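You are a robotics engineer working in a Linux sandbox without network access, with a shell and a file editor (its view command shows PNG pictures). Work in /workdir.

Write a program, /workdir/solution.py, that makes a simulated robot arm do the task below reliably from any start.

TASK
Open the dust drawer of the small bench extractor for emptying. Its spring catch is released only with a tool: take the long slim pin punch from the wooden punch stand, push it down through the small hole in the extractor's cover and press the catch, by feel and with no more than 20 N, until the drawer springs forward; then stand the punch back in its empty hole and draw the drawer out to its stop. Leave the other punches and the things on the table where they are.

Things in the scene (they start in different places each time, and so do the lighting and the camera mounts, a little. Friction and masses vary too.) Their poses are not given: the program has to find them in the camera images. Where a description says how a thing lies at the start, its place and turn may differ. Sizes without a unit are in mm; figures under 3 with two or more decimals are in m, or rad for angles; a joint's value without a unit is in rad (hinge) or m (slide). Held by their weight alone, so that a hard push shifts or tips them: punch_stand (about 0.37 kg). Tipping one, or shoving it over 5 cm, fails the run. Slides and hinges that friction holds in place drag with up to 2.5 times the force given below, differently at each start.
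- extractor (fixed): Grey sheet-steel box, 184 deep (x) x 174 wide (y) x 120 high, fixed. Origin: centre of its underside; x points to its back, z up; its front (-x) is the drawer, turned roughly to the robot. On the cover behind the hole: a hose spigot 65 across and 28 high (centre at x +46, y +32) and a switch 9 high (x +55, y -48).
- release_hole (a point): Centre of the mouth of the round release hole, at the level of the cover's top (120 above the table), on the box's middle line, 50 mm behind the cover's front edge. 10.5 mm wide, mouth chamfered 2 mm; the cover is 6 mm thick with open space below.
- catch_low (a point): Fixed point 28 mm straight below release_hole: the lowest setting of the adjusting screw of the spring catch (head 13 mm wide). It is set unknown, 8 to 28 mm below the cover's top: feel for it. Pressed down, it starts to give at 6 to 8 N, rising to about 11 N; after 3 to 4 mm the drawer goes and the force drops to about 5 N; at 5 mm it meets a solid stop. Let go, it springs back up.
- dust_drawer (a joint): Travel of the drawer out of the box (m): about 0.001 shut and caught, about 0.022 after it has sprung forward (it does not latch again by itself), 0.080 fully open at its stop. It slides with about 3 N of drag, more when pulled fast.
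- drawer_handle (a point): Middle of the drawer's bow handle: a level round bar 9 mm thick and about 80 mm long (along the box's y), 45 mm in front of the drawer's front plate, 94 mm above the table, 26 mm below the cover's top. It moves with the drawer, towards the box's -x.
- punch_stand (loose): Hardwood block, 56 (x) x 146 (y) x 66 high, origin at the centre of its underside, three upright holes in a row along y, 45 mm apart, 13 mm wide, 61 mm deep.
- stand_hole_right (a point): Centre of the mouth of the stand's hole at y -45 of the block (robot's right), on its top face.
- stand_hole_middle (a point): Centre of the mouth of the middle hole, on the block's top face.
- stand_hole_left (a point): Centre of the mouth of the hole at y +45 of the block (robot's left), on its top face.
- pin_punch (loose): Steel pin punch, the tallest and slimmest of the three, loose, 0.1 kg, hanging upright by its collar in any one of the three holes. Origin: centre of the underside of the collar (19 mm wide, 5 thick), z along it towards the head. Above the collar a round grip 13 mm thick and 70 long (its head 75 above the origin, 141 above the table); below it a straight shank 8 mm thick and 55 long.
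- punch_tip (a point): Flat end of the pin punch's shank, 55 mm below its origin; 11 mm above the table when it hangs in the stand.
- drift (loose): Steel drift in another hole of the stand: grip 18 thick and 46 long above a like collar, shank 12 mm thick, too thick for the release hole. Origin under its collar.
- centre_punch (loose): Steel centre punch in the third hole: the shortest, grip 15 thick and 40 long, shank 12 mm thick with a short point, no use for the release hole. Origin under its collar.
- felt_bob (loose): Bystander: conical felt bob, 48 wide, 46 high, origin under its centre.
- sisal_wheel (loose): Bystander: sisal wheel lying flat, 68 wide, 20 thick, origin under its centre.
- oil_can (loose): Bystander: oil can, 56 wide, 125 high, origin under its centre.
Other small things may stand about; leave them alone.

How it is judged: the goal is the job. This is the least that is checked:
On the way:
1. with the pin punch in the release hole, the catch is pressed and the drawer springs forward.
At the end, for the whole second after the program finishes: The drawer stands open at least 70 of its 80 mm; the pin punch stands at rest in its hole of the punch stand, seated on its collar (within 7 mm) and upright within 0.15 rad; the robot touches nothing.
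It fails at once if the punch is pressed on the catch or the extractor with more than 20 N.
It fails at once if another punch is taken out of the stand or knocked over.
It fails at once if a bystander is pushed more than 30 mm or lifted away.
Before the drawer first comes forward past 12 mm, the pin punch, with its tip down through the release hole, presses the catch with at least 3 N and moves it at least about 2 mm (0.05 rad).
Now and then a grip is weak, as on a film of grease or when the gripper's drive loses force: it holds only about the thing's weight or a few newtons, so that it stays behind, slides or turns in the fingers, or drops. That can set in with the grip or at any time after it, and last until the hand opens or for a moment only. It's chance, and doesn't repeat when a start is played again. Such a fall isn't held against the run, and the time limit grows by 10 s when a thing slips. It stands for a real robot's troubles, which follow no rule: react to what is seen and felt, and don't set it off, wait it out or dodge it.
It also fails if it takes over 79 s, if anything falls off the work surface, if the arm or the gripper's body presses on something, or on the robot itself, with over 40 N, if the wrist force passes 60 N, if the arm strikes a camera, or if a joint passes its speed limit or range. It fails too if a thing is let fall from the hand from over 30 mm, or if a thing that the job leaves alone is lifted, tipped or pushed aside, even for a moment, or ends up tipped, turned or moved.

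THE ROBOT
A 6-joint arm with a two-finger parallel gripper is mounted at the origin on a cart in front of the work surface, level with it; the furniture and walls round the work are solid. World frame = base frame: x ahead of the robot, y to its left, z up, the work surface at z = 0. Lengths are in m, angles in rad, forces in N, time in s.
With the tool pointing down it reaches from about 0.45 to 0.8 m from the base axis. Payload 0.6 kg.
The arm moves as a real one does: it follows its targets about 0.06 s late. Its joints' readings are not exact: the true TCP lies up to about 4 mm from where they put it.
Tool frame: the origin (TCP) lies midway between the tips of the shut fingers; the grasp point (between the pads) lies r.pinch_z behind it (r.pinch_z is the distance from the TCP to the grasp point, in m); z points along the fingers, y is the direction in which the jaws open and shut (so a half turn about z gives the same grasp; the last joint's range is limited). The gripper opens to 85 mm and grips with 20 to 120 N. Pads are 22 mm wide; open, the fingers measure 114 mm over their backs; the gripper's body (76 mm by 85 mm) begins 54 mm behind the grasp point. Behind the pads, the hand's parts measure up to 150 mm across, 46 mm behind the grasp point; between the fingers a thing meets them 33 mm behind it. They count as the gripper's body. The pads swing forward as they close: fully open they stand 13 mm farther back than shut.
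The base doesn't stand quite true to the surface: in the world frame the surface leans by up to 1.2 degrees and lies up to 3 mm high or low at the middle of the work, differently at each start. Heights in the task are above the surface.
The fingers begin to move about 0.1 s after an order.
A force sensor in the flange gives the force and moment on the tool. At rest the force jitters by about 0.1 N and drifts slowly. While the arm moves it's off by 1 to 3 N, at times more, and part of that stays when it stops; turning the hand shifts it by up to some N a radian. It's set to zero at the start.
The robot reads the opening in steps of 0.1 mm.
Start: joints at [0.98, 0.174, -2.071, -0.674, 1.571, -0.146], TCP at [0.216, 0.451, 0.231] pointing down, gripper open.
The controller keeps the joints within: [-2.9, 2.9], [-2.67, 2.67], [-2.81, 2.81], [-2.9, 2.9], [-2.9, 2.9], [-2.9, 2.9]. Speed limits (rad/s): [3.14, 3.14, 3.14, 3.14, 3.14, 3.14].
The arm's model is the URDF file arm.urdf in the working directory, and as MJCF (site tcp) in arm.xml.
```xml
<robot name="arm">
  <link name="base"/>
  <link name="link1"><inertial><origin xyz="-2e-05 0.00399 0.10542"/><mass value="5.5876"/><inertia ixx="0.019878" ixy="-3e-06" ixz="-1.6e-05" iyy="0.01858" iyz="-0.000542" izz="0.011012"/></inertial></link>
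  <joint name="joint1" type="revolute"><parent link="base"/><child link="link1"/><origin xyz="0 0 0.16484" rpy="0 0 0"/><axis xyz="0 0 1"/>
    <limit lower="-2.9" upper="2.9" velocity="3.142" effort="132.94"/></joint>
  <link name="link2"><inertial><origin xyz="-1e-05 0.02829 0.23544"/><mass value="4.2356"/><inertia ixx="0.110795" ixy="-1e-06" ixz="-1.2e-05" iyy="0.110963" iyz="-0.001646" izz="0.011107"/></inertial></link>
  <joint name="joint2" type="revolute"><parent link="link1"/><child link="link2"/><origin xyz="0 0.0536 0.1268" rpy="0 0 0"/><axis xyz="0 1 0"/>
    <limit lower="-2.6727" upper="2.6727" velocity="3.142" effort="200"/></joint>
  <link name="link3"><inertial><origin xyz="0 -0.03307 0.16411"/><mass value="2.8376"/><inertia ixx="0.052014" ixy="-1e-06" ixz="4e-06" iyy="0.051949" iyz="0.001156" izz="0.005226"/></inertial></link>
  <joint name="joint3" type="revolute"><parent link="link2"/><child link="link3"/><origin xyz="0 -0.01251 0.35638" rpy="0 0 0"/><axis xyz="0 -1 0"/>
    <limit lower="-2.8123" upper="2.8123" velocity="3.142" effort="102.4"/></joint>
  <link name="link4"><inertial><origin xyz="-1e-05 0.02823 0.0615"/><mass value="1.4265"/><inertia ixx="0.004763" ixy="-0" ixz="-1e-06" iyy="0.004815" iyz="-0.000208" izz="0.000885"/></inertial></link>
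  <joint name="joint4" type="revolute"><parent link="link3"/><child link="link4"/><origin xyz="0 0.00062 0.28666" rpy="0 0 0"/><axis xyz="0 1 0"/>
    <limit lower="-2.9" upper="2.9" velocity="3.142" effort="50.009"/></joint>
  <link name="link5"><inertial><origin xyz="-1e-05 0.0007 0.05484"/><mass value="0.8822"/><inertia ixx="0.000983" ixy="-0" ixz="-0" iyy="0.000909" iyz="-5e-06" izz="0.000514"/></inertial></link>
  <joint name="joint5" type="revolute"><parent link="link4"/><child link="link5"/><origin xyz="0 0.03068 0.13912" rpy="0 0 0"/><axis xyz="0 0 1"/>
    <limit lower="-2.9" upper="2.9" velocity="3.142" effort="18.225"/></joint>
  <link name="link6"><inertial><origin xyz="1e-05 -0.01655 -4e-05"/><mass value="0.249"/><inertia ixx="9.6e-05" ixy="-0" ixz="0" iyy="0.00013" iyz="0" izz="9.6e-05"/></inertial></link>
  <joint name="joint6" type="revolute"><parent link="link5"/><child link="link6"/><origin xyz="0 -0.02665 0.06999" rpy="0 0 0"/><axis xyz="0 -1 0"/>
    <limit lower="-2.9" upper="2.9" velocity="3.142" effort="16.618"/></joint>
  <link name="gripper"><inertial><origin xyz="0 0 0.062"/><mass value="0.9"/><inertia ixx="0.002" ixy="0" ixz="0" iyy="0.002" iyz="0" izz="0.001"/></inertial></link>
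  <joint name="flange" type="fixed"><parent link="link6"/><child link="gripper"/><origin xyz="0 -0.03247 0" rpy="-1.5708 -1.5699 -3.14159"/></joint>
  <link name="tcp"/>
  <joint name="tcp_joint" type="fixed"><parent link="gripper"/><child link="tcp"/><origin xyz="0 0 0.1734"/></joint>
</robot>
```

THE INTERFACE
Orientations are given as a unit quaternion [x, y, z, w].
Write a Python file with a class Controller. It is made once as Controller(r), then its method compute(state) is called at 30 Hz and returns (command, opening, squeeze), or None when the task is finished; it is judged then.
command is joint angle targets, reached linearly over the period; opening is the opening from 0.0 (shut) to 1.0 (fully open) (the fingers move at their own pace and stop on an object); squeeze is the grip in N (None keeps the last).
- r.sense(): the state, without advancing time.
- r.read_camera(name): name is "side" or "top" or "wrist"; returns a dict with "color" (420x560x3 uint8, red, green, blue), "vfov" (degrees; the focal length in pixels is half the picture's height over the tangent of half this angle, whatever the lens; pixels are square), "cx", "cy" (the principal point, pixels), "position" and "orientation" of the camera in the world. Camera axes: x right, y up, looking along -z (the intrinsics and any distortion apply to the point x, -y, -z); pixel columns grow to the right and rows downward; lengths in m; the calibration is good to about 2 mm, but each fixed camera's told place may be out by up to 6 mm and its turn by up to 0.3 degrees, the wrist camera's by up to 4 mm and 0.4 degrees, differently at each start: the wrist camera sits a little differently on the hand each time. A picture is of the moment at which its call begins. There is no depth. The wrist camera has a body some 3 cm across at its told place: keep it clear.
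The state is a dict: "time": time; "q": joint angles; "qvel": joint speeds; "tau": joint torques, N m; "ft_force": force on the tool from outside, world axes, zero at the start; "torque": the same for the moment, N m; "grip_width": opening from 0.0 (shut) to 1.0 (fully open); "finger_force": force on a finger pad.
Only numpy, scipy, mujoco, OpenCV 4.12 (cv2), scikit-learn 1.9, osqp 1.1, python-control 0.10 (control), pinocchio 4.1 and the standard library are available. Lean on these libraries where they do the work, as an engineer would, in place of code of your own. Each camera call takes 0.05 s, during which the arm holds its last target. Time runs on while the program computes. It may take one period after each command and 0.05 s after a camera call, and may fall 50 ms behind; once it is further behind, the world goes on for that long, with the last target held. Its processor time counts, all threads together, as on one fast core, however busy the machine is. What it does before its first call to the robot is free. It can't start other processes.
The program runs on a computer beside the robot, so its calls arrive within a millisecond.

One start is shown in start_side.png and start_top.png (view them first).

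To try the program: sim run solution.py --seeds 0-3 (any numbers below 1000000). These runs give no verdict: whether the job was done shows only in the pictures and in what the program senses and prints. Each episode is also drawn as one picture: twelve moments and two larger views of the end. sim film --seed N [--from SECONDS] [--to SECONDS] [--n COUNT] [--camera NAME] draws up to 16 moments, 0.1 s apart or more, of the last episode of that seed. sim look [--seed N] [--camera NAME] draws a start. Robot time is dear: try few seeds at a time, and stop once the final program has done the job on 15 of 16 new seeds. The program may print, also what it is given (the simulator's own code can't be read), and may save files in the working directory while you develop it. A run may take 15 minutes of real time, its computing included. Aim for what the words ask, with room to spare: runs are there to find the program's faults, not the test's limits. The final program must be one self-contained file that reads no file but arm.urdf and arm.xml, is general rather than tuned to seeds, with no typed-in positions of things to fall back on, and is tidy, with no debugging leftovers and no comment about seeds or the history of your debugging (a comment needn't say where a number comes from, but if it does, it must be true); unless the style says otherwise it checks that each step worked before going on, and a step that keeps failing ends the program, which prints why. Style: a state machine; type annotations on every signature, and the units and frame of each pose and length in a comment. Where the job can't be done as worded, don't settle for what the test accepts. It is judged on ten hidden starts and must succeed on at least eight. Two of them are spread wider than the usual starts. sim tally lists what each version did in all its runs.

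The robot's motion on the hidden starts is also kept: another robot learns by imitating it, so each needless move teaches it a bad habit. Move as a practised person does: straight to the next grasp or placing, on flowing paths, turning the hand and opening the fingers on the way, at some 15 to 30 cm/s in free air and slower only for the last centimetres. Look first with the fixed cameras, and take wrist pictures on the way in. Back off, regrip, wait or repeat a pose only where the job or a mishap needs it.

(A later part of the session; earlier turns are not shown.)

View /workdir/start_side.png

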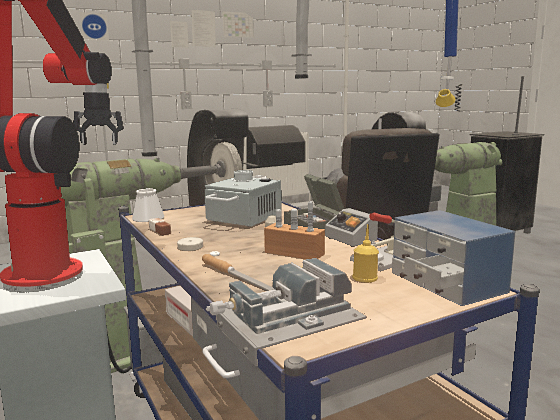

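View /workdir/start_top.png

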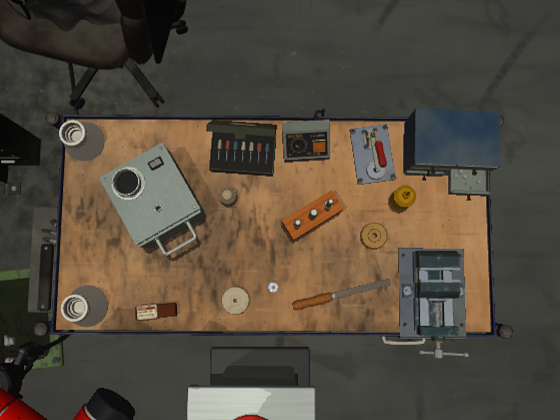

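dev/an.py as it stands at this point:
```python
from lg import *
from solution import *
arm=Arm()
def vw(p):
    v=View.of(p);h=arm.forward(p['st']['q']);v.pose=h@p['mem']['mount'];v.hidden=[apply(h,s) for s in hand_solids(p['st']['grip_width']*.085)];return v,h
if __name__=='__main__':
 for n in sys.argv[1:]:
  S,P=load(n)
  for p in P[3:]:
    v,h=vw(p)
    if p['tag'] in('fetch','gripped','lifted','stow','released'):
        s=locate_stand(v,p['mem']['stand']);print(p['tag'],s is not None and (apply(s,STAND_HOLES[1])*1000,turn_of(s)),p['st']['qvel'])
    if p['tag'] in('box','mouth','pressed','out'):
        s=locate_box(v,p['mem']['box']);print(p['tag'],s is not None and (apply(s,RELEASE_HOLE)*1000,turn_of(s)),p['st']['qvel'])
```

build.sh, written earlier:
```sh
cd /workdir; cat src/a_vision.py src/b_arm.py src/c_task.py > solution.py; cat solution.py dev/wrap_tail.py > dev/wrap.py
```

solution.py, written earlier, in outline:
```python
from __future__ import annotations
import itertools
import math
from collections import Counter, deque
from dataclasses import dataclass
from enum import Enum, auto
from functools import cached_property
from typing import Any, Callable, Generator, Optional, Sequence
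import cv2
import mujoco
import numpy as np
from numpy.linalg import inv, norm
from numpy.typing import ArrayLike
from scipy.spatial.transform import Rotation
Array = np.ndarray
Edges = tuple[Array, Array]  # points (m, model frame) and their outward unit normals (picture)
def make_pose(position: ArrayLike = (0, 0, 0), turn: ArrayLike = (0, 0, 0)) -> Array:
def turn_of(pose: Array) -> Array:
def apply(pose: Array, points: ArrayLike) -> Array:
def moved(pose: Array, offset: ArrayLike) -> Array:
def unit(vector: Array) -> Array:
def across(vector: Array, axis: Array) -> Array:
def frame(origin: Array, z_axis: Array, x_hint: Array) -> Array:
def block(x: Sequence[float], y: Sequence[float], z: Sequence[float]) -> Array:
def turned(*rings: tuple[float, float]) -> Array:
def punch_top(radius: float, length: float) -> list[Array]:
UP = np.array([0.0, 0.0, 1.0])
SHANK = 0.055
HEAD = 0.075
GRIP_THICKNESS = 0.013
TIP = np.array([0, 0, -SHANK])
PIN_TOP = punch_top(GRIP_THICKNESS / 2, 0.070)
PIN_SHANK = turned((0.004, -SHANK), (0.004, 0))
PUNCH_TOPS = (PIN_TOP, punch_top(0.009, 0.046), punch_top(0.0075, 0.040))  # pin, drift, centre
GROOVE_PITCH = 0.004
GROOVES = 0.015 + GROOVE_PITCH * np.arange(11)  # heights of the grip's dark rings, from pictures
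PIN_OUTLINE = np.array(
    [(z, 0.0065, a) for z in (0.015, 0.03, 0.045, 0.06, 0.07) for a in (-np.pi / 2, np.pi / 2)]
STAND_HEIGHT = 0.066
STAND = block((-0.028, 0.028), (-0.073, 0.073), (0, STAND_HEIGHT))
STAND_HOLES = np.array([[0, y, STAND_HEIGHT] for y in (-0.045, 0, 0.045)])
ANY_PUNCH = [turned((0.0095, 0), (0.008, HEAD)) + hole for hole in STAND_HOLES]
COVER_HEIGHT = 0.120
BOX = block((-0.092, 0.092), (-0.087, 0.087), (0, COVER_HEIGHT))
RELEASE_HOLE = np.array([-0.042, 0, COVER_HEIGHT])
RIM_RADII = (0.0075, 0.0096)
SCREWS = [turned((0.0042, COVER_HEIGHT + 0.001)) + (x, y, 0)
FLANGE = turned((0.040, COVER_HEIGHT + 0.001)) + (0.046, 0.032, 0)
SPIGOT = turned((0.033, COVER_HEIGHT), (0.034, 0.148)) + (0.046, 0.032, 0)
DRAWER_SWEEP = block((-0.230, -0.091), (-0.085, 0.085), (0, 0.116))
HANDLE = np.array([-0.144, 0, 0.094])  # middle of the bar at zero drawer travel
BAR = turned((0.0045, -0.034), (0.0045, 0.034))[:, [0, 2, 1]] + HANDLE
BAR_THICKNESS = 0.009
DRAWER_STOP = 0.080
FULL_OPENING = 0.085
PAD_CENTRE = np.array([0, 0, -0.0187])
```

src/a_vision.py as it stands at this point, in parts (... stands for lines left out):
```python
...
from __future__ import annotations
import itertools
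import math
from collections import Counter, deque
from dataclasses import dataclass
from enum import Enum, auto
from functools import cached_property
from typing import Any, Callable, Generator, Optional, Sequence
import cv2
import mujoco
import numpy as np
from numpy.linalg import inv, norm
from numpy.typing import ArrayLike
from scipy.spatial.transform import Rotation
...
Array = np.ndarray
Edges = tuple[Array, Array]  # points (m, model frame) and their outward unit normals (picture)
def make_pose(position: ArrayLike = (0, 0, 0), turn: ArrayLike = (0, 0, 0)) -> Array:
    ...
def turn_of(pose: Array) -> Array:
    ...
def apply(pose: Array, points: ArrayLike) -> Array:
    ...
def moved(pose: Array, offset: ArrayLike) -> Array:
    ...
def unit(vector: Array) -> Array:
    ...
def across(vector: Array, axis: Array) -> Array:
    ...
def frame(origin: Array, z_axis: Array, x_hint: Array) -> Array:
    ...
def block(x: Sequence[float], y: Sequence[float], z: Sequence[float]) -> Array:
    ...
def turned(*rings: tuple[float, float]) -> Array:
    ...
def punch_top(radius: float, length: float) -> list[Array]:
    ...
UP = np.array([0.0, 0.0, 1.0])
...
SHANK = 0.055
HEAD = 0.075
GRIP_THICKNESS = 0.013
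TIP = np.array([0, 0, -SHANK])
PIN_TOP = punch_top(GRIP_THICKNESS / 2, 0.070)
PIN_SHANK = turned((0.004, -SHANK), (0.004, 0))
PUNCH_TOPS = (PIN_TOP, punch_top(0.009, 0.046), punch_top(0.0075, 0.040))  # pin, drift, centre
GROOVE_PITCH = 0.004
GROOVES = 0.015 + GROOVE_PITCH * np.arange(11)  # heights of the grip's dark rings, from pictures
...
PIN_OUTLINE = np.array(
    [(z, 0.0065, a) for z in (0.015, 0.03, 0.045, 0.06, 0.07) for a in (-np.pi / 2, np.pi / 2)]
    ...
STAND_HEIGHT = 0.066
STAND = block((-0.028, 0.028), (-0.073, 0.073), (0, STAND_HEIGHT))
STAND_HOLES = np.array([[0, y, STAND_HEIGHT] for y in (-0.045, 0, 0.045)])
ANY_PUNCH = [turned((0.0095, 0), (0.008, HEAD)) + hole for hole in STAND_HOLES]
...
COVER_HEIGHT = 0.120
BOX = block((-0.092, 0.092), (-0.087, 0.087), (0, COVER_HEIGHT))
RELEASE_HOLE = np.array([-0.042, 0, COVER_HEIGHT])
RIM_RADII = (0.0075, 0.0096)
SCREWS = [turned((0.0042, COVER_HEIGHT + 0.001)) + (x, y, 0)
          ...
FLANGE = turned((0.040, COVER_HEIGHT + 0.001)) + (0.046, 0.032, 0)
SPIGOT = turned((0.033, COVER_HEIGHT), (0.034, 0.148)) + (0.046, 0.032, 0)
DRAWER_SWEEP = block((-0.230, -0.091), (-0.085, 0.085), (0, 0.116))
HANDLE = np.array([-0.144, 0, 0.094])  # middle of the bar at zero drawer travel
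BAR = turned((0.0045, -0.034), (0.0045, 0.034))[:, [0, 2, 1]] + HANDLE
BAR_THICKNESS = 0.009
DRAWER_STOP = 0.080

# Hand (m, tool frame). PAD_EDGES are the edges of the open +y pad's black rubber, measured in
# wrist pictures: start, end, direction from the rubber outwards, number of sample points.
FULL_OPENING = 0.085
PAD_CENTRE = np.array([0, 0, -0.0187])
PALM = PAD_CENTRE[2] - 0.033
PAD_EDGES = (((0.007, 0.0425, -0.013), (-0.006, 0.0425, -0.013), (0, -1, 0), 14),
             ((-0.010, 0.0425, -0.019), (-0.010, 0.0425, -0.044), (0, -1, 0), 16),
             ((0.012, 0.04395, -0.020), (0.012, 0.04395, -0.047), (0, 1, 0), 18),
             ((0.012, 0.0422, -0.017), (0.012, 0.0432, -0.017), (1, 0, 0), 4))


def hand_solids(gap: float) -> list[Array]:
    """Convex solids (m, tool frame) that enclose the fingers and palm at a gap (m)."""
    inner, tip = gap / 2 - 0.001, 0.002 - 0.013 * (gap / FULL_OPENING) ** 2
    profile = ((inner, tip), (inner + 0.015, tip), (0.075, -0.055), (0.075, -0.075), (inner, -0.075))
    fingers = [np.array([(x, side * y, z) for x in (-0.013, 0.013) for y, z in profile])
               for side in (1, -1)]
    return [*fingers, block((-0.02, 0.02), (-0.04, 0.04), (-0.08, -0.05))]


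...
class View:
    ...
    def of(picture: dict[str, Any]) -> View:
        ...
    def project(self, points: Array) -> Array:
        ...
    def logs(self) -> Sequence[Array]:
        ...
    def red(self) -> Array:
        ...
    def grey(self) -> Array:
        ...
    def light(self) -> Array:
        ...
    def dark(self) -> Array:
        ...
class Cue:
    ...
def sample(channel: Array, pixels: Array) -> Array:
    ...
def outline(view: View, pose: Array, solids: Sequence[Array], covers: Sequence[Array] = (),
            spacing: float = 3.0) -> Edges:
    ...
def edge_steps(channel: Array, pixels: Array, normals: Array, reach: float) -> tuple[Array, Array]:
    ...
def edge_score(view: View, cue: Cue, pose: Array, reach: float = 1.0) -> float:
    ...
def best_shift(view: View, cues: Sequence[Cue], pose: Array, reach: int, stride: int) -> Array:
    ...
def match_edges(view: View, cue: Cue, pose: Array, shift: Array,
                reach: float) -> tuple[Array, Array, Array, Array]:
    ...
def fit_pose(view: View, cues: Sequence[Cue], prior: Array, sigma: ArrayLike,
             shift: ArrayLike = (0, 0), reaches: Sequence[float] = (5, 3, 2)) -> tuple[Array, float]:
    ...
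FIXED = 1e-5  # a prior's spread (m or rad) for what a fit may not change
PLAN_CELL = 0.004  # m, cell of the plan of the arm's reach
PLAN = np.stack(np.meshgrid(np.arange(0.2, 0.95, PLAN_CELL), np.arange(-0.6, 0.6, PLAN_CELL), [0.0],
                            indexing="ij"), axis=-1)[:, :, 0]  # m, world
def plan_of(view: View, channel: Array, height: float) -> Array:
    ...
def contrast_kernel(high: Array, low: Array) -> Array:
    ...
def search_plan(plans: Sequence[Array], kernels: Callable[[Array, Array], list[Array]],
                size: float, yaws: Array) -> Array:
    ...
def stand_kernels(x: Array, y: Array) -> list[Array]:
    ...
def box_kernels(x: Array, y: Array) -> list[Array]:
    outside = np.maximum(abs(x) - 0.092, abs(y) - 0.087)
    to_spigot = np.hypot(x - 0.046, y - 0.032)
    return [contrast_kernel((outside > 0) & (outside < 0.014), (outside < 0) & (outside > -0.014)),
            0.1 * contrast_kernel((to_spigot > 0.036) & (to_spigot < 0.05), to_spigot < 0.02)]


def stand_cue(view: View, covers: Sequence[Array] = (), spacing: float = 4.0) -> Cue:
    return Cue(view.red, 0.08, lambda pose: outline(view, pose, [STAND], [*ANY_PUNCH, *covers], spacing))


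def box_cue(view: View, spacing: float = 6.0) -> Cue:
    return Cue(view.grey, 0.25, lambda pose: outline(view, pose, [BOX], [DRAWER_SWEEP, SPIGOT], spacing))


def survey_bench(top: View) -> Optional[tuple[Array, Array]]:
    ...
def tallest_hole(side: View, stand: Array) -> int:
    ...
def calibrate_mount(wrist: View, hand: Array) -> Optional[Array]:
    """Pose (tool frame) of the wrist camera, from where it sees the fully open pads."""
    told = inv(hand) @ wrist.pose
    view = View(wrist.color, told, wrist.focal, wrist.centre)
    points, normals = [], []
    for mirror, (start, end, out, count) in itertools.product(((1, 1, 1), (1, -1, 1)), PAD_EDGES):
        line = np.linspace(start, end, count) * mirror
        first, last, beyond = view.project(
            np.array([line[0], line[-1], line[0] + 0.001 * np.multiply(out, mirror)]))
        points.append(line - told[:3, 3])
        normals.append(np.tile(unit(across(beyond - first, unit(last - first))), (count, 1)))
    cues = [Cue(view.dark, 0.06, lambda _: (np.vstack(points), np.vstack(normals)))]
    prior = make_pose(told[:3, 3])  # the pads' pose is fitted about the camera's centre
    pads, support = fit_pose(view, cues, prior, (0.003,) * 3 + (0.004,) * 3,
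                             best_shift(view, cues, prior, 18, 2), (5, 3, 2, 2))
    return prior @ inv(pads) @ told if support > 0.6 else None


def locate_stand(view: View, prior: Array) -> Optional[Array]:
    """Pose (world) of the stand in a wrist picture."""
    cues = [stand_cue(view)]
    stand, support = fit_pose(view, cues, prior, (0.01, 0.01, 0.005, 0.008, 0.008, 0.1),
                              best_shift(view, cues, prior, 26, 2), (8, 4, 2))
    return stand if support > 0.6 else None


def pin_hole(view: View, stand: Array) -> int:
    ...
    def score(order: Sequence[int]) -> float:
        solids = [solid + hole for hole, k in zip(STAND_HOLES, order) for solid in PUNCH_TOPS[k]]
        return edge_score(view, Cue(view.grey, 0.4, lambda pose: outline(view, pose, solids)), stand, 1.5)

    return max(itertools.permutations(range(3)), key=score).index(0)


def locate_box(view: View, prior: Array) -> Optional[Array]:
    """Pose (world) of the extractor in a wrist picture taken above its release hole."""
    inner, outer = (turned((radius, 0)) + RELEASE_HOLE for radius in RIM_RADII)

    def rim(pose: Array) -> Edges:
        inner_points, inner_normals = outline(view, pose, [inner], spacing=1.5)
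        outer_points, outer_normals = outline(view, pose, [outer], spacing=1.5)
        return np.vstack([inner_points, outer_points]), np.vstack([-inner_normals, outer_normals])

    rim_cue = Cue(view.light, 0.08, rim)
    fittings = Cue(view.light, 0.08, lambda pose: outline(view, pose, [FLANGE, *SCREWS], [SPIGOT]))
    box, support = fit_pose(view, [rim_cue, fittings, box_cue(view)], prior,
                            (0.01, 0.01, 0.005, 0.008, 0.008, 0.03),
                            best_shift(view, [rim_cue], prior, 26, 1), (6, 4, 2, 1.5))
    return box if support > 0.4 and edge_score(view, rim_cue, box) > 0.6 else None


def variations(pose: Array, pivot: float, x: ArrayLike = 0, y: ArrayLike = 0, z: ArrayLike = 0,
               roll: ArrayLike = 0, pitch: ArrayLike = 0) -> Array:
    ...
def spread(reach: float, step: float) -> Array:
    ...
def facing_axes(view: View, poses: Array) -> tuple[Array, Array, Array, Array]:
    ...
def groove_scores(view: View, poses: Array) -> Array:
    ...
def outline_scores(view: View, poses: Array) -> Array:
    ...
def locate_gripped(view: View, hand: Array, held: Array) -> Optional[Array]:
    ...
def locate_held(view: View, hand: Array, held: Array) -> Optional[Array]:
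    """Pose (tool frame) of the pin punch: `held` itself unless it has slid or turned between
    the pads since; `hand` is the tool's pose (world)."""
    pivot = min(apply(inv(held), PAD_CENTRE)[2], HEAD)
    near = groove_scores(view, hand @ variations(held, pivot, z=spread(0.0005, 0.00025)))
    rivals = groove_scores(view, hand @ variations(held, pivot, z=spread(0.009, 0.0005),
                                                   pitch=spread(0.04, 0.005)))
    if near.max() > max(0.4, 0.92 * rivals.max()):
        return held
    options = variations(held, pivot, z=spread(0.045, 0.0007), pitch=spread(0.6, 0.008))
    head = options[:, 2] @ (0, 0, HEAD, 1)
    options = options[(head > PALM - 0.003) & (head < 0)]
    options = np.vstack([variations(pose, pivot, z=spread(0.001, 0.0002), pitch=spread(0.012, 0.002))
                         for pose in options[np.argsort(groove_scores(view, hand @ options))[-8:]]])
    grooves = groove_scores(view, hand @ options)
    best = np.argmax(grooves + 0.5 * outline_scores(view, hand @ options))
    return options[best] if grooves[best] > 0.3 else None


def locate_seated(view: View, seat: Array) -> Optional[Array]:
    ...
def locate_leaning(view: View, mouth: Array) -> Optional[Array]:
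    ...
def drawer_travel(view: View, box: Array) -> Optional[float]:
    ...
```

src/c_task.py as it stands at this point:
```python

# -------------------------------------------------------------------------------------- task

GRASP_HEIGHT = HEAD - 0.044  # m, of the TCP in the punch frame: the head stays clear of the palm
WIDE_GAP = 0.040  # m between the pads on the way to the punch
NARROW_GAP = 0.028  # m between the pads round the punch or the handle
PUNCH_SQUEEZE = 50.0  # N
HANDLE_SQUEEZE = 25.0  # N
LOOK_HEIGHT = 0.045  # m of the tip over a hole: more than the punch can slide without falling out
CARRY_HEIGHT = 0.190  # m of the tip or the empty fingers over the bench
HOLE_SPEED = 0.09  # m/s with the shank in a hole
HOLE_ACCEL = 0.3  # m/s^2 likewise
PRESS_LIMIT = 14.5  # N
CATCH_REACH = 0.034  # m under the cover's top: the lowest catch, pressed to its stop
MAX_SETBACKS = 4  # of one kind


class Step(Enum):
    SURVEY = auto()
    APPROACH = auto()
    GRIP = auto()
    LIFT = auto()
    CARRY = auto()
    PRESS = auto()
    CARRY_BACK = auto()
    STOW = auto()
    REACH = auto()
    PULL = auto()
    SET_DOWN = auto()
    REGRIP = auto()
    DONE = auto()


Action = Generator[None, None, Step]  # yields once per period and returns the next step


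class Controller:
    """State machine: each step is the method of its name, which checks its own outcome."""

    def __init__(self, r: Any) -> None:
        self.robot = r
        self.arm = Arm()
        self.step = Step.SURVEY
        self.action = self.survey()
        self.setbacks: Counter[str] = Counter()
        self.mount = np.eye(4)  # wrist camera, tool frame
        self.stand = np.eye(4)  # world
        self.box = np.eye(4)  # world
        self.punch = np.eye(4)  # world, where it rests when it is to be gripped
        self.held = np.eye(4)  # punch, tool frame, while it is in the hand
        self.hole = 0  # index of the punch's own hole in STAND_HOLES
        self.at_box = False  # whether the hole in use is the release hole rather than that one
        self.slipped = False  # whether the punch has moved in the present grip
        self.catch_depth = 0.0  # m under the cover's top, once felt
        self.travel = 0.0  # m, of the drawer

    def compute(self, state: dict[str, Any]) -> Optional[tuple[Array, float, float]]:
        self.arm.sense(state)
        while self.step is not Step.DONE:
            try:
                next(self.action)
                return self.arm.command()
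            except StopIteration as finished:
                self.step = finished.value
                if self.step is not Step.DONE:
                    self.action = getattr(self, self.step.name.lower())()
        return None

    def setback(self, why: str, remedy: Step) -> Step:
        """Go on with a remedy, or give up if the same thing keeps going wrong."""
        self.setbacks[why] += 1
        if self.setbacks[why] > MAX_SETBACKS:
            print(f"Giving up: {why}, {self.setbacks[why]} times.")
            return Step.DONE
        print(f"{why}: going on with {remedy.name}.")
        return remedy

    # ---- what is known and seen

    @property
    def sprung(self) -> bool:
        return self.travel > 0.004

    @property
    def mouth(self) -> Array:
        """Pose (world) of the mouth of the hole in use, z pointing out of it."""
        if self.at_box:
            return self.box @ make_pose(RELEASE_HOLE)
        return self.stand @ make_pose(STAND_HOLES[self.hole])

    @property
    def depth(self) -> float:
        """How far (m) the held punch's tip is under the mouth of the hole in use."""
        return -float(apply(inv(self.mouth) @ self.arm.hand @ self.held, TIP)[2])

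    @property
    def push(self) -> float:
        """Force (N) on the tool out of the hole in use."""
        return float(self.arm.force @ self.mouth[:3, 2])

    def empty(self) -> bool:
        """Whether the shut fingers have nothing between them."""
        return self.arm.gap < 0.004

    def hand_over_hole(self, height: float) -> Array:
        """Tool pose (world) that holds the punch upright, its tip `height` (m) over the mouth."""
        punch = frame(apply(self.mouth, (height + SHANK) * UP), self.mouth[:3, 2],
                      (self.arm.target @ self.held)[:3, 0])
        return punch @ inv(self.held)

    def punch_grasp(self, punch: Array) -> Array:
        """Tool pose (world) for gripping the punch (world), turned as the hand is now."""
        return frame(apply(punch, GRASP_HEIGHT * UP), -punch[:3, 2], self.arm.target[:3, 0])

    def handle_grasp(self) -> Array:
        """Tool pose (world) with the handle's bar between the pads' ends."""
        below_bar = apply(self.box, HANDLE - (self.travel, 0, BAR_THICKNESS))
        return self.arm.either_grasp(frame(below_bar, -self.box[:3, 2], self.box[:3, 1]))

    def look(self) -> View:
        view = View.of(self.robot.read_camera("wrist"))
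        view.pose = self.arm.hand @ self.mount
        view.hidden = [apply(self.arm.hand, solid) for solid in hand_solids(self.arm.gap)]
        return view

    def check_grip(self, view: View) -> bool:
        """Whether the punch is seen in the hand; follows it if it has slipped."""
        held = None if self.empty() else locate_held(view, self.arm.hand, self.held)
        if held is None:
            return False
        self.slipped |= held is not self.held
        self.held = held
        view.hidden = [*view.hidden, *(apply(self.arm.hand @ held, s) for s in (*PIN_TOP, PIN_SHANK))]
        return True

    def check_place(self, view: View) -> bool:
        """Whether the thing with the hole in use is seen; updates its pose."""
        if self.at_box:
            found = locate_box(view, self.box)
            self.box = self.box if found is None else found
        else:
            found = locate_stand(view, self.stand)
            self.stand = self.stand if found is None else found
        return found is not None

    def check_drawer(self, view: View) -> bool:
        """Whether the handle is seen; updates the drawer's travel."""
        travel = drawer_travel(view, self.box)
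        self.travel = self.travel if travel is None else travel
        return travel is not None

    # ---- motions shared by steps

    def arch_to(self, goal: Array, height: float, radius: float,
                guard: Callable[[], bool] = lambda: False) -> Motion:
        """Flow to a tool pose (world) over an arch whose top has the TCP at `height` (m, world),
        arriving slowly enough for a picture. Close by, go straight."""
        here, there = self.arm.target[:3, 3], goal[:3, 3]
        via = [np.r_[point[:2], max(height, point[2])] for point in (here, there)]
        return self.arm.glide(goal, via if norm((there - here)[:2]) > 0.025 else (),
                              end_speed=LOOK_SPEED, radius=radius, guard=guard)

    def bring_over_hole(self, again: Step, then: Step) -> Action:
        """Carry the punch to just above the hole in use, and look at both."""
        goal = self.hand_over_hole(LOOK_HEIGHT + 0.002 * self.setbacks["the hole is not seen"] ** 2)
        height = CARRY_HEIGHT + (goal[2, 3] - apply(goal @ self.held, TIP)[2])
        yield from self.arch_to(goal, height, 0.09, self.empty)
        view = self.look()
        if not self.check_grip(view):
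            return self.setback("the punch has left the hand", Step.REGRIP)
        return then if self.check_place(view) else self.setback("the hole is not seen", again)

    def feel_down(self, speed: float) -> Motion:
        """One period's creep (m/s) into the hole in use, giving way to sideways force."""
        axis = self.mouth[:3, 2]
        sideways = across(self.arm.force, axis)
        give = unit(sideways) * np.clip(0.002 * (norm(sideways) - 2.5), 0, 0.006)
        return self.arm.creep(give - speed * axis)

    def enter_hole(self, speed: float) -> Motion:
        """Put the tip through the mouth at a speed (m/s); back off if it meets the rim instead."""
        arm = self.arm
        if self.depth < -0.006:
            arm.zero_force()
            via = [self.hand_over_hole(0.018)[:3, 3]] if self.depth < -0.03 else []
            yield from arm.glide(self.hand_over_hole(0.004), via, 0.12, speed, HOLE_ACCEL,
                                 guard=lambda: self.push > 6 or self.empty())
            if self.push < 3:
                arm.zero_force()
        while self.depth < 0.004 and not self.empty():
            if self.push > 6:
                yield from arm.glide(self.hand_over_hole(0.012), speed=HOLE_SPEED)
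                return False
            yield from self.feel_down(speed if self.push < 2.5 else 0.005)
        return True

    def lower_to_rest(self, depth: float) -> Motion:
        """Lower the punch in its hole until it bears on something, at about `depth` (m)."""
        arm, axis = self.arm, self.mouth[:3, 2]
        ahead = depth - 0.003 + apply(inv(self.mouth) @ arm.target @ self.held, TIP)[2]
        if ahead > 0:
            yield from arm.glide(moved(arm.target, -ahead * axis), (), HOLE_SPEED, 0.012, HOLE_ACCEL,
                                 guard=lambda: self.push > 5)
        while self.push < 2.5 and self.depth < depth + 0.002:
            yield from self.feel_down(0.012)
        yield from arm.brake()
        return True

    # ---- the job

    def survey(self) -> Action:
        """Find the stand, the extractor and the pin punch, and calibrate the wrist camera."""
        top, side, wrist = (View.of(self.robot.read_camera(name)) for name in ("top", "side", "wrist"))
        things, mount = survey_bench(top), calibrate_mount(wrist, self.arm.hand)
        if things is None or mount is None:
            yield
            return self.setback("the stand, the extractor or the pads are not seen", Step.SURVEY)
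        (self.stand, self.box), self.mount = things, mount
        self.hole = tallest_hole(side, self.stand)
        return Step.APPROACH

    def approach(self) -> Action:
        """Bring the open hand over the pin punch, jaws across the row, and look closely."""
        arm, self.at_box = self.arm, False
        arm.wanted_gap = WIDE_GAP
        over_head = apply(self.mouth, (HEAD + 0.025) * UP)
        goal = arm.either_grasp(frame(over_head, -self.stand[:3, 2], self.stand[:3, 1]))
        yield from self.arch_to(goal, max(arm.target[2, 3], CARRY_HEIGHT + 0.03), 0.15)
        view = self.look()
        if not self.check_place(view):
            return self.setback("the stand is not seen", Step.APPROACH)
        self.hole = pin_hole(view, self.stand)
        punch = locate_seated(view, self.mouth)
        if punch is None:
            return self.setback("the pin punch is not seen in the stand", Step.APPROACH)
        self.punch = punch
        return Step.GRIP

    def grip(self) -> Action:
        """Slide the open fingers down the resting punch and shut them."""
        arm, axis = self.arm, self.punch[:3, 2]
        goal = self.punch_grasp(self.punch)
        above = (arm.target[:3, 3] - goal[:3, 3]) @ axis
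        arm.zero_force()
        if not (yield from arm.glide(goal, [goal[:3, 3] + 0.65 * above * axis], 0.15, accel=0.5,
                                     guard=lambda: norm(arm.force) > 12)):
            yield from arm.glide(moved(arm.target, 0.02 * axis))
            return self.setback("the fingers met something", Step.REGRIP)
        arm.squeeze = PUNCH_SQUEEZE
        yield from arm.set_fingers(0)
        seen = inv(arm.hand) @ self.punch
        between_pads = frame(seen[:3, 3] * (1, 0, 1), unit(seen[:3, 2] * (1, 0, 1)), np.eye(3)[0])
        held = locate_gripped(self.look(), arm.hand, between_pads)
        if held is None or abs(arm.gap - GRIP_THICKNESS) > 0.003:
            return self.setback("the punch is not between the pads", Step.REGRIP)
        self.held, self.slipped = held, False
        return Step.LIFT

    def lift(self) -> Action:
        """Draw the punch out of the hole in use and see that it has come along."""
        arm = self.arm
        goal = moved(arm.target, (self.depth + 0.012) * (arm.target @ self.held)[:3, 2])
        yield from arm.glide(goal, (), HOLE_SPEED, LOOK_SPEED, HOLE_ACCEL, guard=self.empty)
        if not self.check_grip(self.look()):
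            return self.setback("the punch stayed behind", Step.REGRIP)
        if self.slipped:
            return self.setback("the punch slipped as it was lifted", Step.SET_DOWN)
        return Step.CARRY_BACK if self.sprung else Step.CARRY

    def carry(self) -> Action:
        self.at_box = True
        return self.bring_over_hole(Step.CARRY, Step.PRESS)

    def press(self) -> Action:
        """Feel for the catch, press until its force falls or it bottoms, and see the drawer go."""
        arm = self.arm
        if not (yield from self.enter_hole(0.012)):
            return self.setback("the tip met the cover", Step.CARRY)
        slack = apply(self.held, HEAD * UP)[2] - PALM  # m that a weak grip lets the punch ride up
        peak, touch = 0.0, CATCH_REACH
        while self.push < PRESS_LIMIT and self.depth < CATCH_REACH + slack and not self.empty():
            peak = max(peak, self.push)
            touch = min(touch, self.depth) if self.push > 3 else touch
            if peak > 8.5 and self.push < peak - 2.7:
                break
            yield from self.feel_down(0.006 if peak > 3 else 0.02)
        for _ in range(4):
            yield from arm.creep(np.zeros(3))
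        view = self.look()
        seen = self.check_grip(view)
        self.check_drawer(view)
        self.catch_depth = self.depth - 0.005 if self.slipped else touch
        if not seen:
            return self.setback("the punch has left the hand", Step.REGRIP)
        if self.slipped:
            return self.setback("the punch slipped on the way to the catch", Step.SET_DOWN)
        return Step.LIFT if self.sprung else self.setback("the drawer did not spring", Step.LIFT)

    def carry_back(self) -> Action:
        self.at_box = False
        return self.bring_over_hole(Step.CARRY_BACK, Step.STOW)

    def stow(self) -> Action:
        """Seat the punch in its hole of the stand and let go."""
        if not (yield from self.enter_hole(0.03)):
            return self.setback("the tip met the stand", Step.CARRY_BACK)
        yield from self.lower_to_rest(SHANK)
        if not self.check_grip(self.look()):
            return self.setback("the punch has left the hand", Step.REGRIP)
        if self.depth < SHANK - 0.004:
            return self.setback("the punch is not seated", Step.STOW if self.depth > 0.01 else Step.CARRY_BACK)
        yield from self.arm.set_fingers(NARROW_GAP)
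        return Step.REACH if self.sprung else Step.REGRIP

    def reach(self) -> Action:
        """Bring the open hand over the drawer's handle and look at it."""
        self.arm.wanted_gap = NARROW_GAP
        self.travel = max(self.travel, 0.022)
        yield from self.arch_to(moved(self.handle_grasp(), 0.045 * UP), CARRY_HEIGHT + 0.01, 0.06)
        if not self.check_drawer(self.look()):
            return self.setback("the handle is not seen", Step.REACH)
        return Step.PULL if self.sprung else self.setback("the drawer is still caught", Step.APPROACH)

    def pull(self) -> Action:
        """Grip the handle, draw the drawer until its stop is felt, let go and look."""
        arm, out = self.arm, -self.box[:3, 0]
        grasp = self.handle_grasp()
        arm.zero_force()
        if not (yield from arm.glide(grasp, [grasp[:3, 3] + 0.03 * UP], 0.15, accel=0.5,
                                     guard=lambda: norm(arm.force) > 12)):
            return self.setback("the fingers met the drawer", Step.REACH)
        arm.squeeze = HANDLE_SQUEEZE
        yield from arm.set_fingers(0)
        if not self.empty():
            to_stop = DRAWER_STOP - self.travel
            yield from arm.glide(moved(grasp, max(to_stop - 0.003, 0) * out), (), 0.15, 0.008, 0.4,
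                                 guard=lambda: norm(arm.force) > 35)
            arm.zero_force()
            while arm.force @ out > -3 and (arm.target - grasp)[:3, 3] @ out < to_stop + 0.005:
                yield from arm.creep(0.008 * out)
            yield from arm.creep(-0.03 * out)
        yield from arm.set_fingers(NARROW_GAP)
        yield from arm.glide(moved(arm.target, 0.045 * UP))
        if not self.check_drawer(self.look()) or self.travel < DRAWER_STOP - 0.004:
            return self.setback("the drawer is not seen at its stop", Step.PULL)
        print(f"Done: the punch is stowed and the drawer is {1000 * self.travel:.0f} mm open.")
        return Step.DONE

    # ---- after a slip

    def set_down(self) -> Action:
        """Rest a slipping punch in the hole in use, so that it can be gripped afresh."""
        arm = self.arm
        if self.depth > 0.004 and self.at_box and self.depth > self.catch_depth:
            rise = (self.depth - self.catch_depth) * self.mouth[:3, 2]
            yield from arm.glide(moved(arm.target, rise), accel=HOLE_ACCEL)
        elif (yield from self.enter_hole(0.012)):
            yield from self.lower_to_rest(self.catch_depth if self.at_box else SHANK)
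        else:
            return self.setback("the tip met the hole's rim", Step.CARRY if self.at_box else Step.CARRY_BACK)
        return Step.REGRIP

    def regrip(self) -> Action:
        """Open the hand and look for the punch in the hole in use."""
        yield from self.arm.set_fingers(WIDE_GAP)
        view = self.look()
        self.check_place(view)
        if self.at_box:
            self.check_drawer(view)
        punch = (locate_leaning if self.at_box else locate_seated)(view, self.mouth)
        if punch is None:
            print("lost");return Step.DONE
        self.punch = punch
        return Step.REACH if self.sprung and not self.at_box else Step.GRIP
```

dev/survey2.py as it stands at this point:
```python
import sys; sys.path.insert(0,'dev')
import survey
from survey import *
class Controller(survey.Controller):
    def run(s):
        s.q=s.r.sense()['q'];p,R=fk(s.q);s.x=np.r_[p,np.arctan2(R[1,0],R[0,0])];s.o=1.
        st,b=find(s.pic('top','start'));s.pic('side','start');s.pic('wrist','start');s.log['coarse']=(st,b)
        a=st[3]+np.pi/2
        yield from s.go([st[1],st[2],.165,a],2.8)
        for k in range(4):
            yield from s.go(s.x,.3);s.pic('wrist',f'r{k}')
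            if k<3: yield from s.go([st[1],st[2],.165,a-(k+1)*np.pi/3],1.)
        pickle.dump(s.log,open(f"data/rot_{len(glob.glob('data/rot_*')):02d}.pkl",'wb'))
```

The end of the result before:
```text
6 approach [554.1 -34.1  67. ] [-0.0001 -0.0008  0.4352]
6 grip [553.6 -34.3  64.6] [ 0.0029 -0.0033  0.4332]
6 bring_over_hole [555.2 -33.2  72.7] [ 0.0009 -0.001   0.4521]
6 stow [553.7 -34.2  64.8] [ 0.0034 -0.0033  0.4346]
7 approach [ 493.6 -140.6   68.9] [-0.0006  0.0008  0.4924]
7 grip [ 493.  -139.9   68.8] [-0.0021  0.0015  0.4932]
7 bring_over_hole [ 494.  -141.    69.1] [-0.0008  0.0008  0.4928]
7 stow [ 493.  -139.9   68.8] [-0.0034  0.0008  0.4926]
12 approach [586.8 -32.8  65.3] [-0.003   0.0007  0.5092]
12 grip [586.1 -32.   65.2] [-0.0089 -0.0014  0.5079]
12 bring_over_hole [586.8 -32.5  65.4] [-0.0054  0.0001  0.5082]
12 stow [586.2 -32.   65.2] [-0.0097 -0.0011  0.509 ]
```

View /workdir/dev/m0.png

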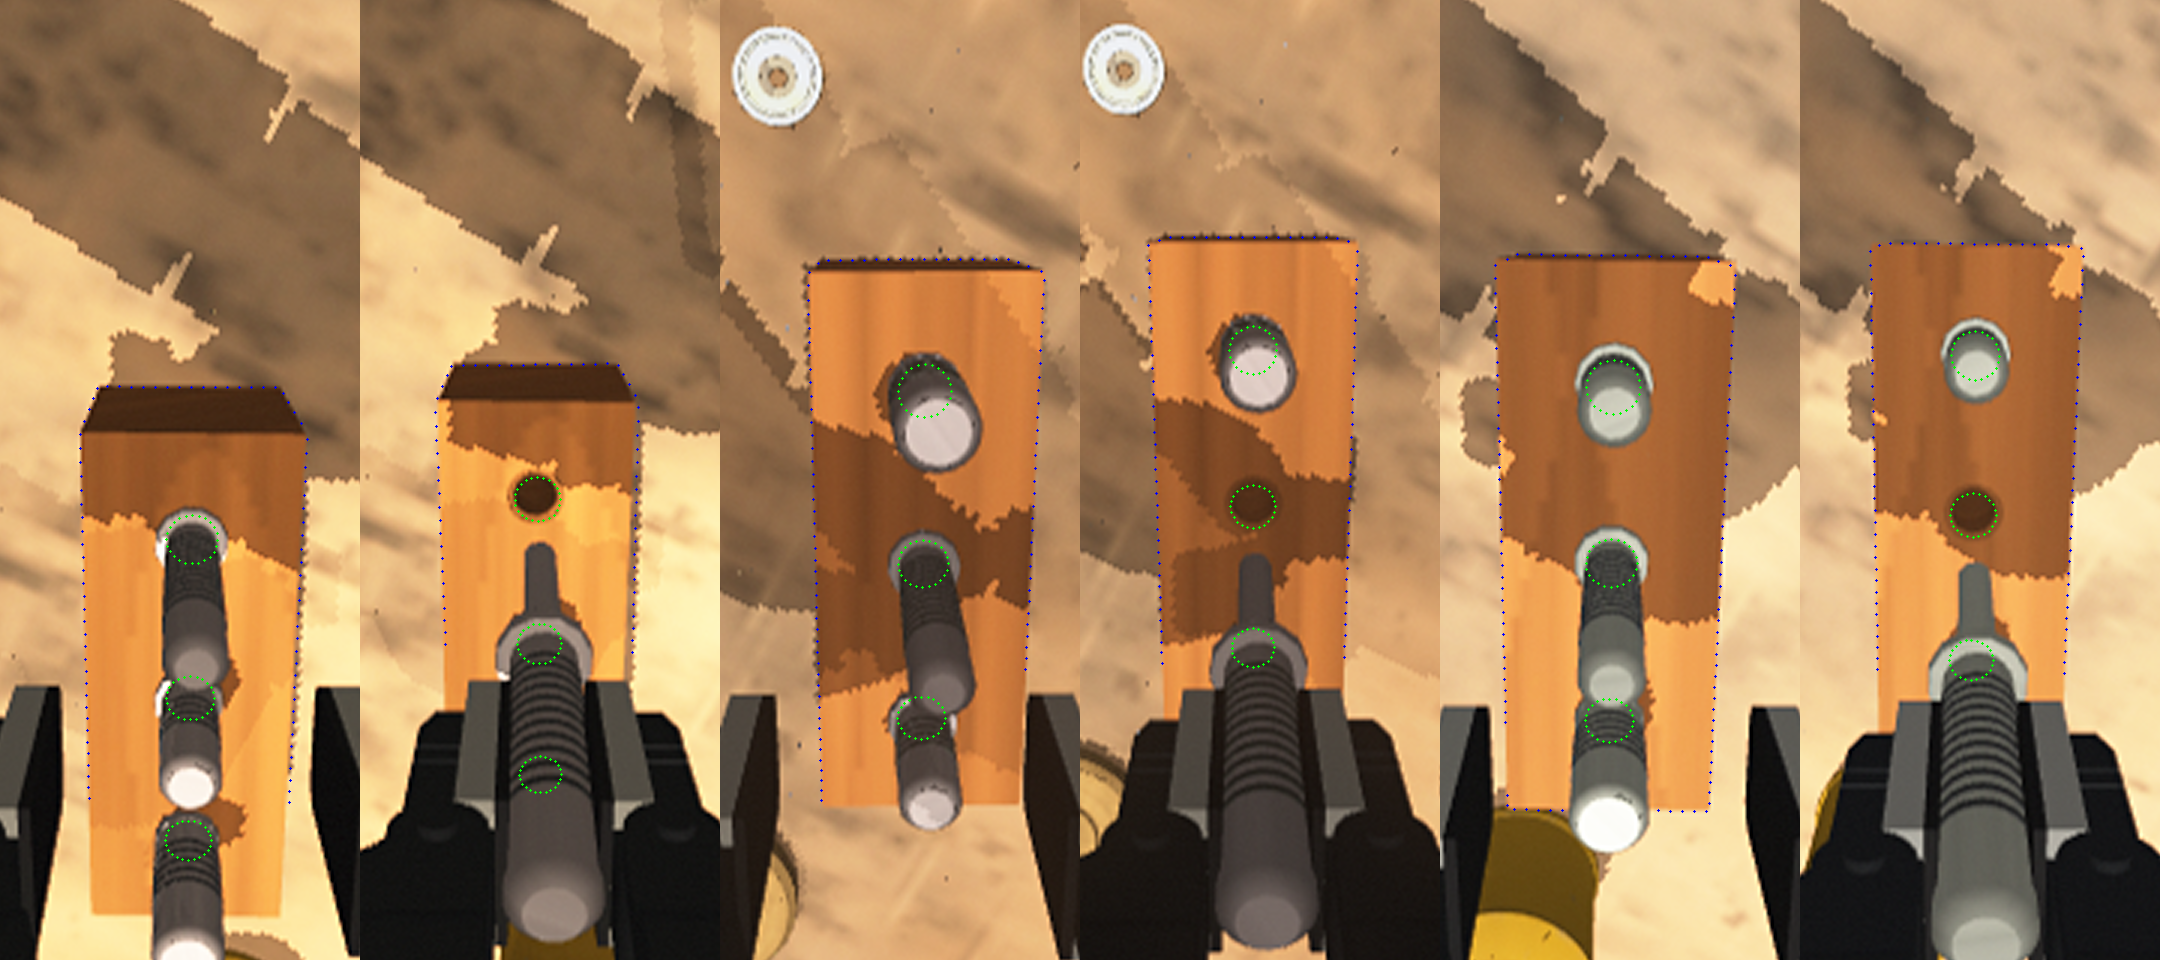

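```bash
cd /workdir; python - <<'E'
s=open('src/a_vision.py').read()
a=s.index("PAD_EDGES = (");b=s.index("def hand_solids")
s=s[:a]+'''PAD_EDGES = (((0.006, 0.0425, -0.013), (-0.007, 0.0425, -0.013), (0, -1, 0), 14),
             ((-0.011, 0.0425, -0.019), (-0.011, 0.0425, -0.044), (0, -1, 0), 16),
             ((0.011, 0.04395, -0.020), (0.011, 0.04395, -0.047), (0, 1, 0), 18),
             ((0.011, 0.0422, -0.017), (0.011, 0.0432, -0.017), (1, 0, 0), 4))
# Mean error (rad, tool frame) of the wrist camera's told turn, from views at different heights.
MOUNT_TURN = np.array([0.0, 0.0, 0.0])


'''+s[b:]
s=s.replace("block((-0.02, 0.02), (-0.04, 0.04), (-0.08, -0.05))","block((-0.018, 0.018), (-0.04, 0.04), (-0.11, -0.074))")
s=s.replace('''    told = inv(hand) @ wrist.pose
''','''    told = inv(hand) @ wrist.pose
    told[:3, :3] = make_pose(turn=MOUNT_TURN)[:3, :3] @ told[:3, :3]
''')
s=s.replace("(0.003,) * 3 + (0.004,) * 3,","(0.004,) * 3 + (0.003,) * 3,").replace("best_shift(view, cues, prior, 18, 2)","best_shift(view, cues, prior, 22, 2)")
s=s.replace('''def stand_cue(view: View, covers: Sequence[Array] = (), spacing: float = 4.0) -> Cue:
    return Cue(view.red, 0.08, lambda pose: outline(view, pose, [STAND], [*ANY_PUNCH, *covers], spacing))
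''','''def stand_cue(view: View, spacing: float = 4.0) -> Cue:
    return Cue(-view.grey, 0.2, lambda pose: outline(view, pose, [STAND], ANY_PUNCH, spacing))
''')
a=s.index("def locate_stand(");b=s.index("def locate_box(")
s=s[:a]+'''def punches_in(order: Sequence[int], kinds: Sequence[int] = (0, 1, 2)) -> list[Array]:
    """Solids (m, stand frame) of some kinds of punch; `order` gives the kind in each hole."""
    return [solid + hole for hole, kind in zip(STAND_HOLES, order) if kind in kinds
            for solid in PUNCH_TOPS[kind]]


def locate_stand(view: View, prior: Array) -> Optional[tuple[Array, int]]:
    """Pose (world) of the full stand in a wrist picture, and the pin punch's hole."""
    def punches(order: Sequence[int], kinds: Sequence[int]) -> Cue:
        solids, covers = punches_in(order, kinds), punches_in(order, {0, 1, 2} - set(kinds))
        return Cue(view.grey, 0.4, lambda pose: outline(view, pose, solids, covers))

    wood, sigma = stand_cue(view), (0.01, 0.01, 0.005, 0.008, 0.008, 0.1)
    stand, support = fit_pose(view, [wood], prior, sigma, best_shift(view, [wood], prior, 26, 2), (8, 4, 2))
    if support < 0.6:
        return None
    order = max(itertools.permutations(range(3)),
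                key=lambda order: edge_score(view, punches(order, (0, 1, 2)), stand, 1.5))
    return fit_pose(view, [wood, punches(order, (1, 2))], stand, sigma, reaches=(2, 1.5))[0], order.index(0)


def follow_stand(view: View, known: Array) -> Optional[Array]:
    """Pose (world) of the stand, which can only have slid on the bench since it was `known`."""
    wood = stand_cue(view)
    stand, support = fit_pose(view, [wood], known, (0.003, 0.003, FIXED, FIXED, FIXED, 0.03),
                              best_shift(view, [wood], known, 12, 2), (4, 2))
    return stand if support > 0.5 else None


'''+s[b:]
s=s.replace("(head > PALM - 0.003) & (head < 0)","(head > 0.002 - HEAD) & (head < 0)")
open('src/a_vision.py','w').write(s)
s=open('src/c_task.py').read()
s=s.replace("found = locate_stand(view, self.stand)\n            self.stand","found = follow_stand(view, self.stand)\n            self.stand")
s=s.replace('''        if not self.check_place(view):
            return self.setback("the stand is not seen", Step.APPROACH)
        self.hole = pin_hole(view, self.stand)
''','''        found = locate_stand(view, self.stand)
        if found is None:
            return self.setback("the stand is not seen", Step.APPROACH)
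        self.stand, self.hole = found
''')
open('src/c_task.py','w').write(s)
E
sh dev/build.sh; cat > dev/cal.py <<'E'
from an import *
import solution,glob
runs=[load(n)[1] for n in range(2,16)]
rots=[pickle.load(open(f,'rb')) for f in sorted(glob.glob('data/rot_*'))]
def go(turn,verbose=False):
    solution.MOUNT_TURN=np.array(turn);E=[];G=[];Z=[];M=[]
    for P in runs:
        mount=calibrate_mount(View.of(P[2]),arm.forward(P[2]['st']['q']));M.append(mount[:3,3]*1000)
        for p in P[3:]: p['mem']['mount']=mount
        v,h=vw(P[3]);s0,k=locate_stand(v,P[3]['mem']['stand']);seat=s0@make_pose(STAND_HOLES[k]);pu=locate_seated(v,seat)
        v,h=vw(P[4]);s1,k1=locate_stand(v,s0);e=apply(inv(h)@s0,STAND_HOLES[k])-apply(inv(h)@s1,STAND_HOLES[k]);E.append(e*1000)
        seen=inv(h)@pu;bp=frame(seen[:3,3]*(1,0,1),unit(seen[:3,2]*(1,0,1)),np.eye(3)[0]);g=locate_gripped(v,h,bp);G.append(np.r_[(g-bp)[0,3]*1000,(g-bp)[0,2],seen[1,3]*1000])
        p=[p for p in P if p['tag']=='bring_over_hole'][1];v,h=vw(p);v.hidden+=[apply(h@g,x) for x in (*PIN_TOP,PIN_SHANK)];s2=follow_stand(v,s0)
        if verbose: print(k,k1,E[-1].round(1),G[-1].round(3),((inv(s0)@s2)[:3,3]*1000).round(1),((inv(seat)@pu)[:2,3]*1000).round(1),turn_of(s0))
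    Rr=[]
    for L in rots:
        W=[p for p in L['pics'] if p['name']=='wrist'];s=L['coarse'][0];mount=calibrate_mount(View.of(W[0]),arm.forward(W[0]['st']['q']));A=[];b=[]
        for p in W[1:]:
            p['mem']={'mount':mount};v,h=vw(p);st,k=locate_stand(v,make_pose((s[1],s[2],0),(0,0,s[3])));A.append(np.c_[np.eye(2),h[:2,:2]]);b.append(apply(st,STAND_HOLES[1])[:2])
        Rr.append(np.linalg.lstsq(np.vstack(A),np.hstack(b),rcond=None)[0][2:]*1000)
    print(turn,'hi-lo',np.mean(E,0).round(2),np.std(E,0).round(2),'groove',np.mean(G,0).round(3),'rot',np.mean(Rr,0).round(2),np.std(Rr,0).round(2),'mount',np.mean(M,0).round(1))
for t in ([0,0,0],[0,.008,0],[.004,0,0]): go(t,t==[0,0,0])
E
python dev/cal.py
```

```text
1 1 [-0.4  0.5  0.7] [-0.1    0.     0.502] [ 0.2 -0.2  0. ] [0.2 0. ] [ 0.0065 -0.0064  0.0124]
2 0 [-0.3  0.3  0.7] [ 0.31  -0.006  0.433] [ 0.1 -0.3  0. ] [-0.   0.4] [-0.0064 -0.0174  0.3803]
0 0 [-0.8  0.3  0.2] [0.3   0.    1.068] [ 0.2 -0.3  0. ] [0.3 0.4] [ 0.0068 -0.0149  0.435 ]
0 0 [-0.6  0.3 -0.2] [ 1.01  -0.006 -0.529] [ 0.  -0.3  0. ] [ 0.1 -0.1] [-0.0012  0.0087  0.3377]
2 0 [0.  0.3 1. ] [ 0.75  -0.01   0.202] [ 0.3 -0.3  0. ] [-0.  -0.5] [ 0.0068 -0.0069  0.4309]
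1 1 [-0.7  0.1  0.3] [ 0.44  -0.004 -0.258] [ 0.1 -0.8  0. ] [-0.1  0.1] [-0.0092  0.0061  0.4929]
1 1 [-0.6  0.7  1.1] [-0.16  -0.004  0.086] [ 0.2 -0.5  0. ] [0.1 0.3] [-0.0108  0.0021 -0.1218]
0 0 [-0.1 -0.3  0.9] [-0.33  -0.002 -0.075] [1.1 0.1 0. ] [0.3 0.2] [-0.0054  0.007  -0.1844]
2 0 [0.3 0.3 0.7] [ 0.51  -0.006 -0.505] [ 0.2 -0.1  0. ] [-0.5 -0.6] [-0.0004  0.0095  0.1341]
1 1 [-0.9  0.5  1. ] [ 0.24  -0.004 -0.287] [ 0.2 -0.2  0. ] [-0.5  0.1] [-0.0151 -0.011   0.553 ]
1 1 [-0.8  0.2  0.6] [ 0.41  -0.006  0.332] [0.1 0.1 0. ] [-0.1  0.2] [-0.0197 -0.0106  0.5081]
0 0 [-0.2  0.4 -0.2] [ 0.2    0.    -0.156] [ 0.2 -0.   0. ] [0.  0.1] [0.0081 0.006  0.5212]
2 0 [-0.1  0.2  0.4] [0.2  0.   0.21] [ 0.2 -0.2  0. ] [-0.   0.5] [-0.0084 -0.0086  0.1663]
0 0 [-1.1  0.1  0.6] [ 0.37  -0.002  0.31 ] [ 0.2 -0.2  0. ] [-0.   0.3] [ 0.0039 -0.0049  0.158 ]
[0, 0, 0] hi-lo [-0.45  0.28  0.56] [0.36 0.23 0.39] groove [ 0.296 -0.004  0.095] rot [-0.86  0.07] [0.17 0.16] mount [  82.8   -2.7 -141. ]
[0, 0.008, 0] hi-lo [0.13 0.27 0.62] [0.41 0.23 0.47] groove [-0.124 -0.006  0.093] rot [0.15 0.06] [0.18 0.17] mount [  82.    -2.7 -141.7]
[0.004, 0, 0] hi-lo [-0.45  0.1   0.58] [0.37 0.24 0.4 ] groove [ 0.316 -0.004 -0.172] rot [-0.85 -0.22] [0.17 0.17] mount [  82.8   -2.4 -141. ]
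```

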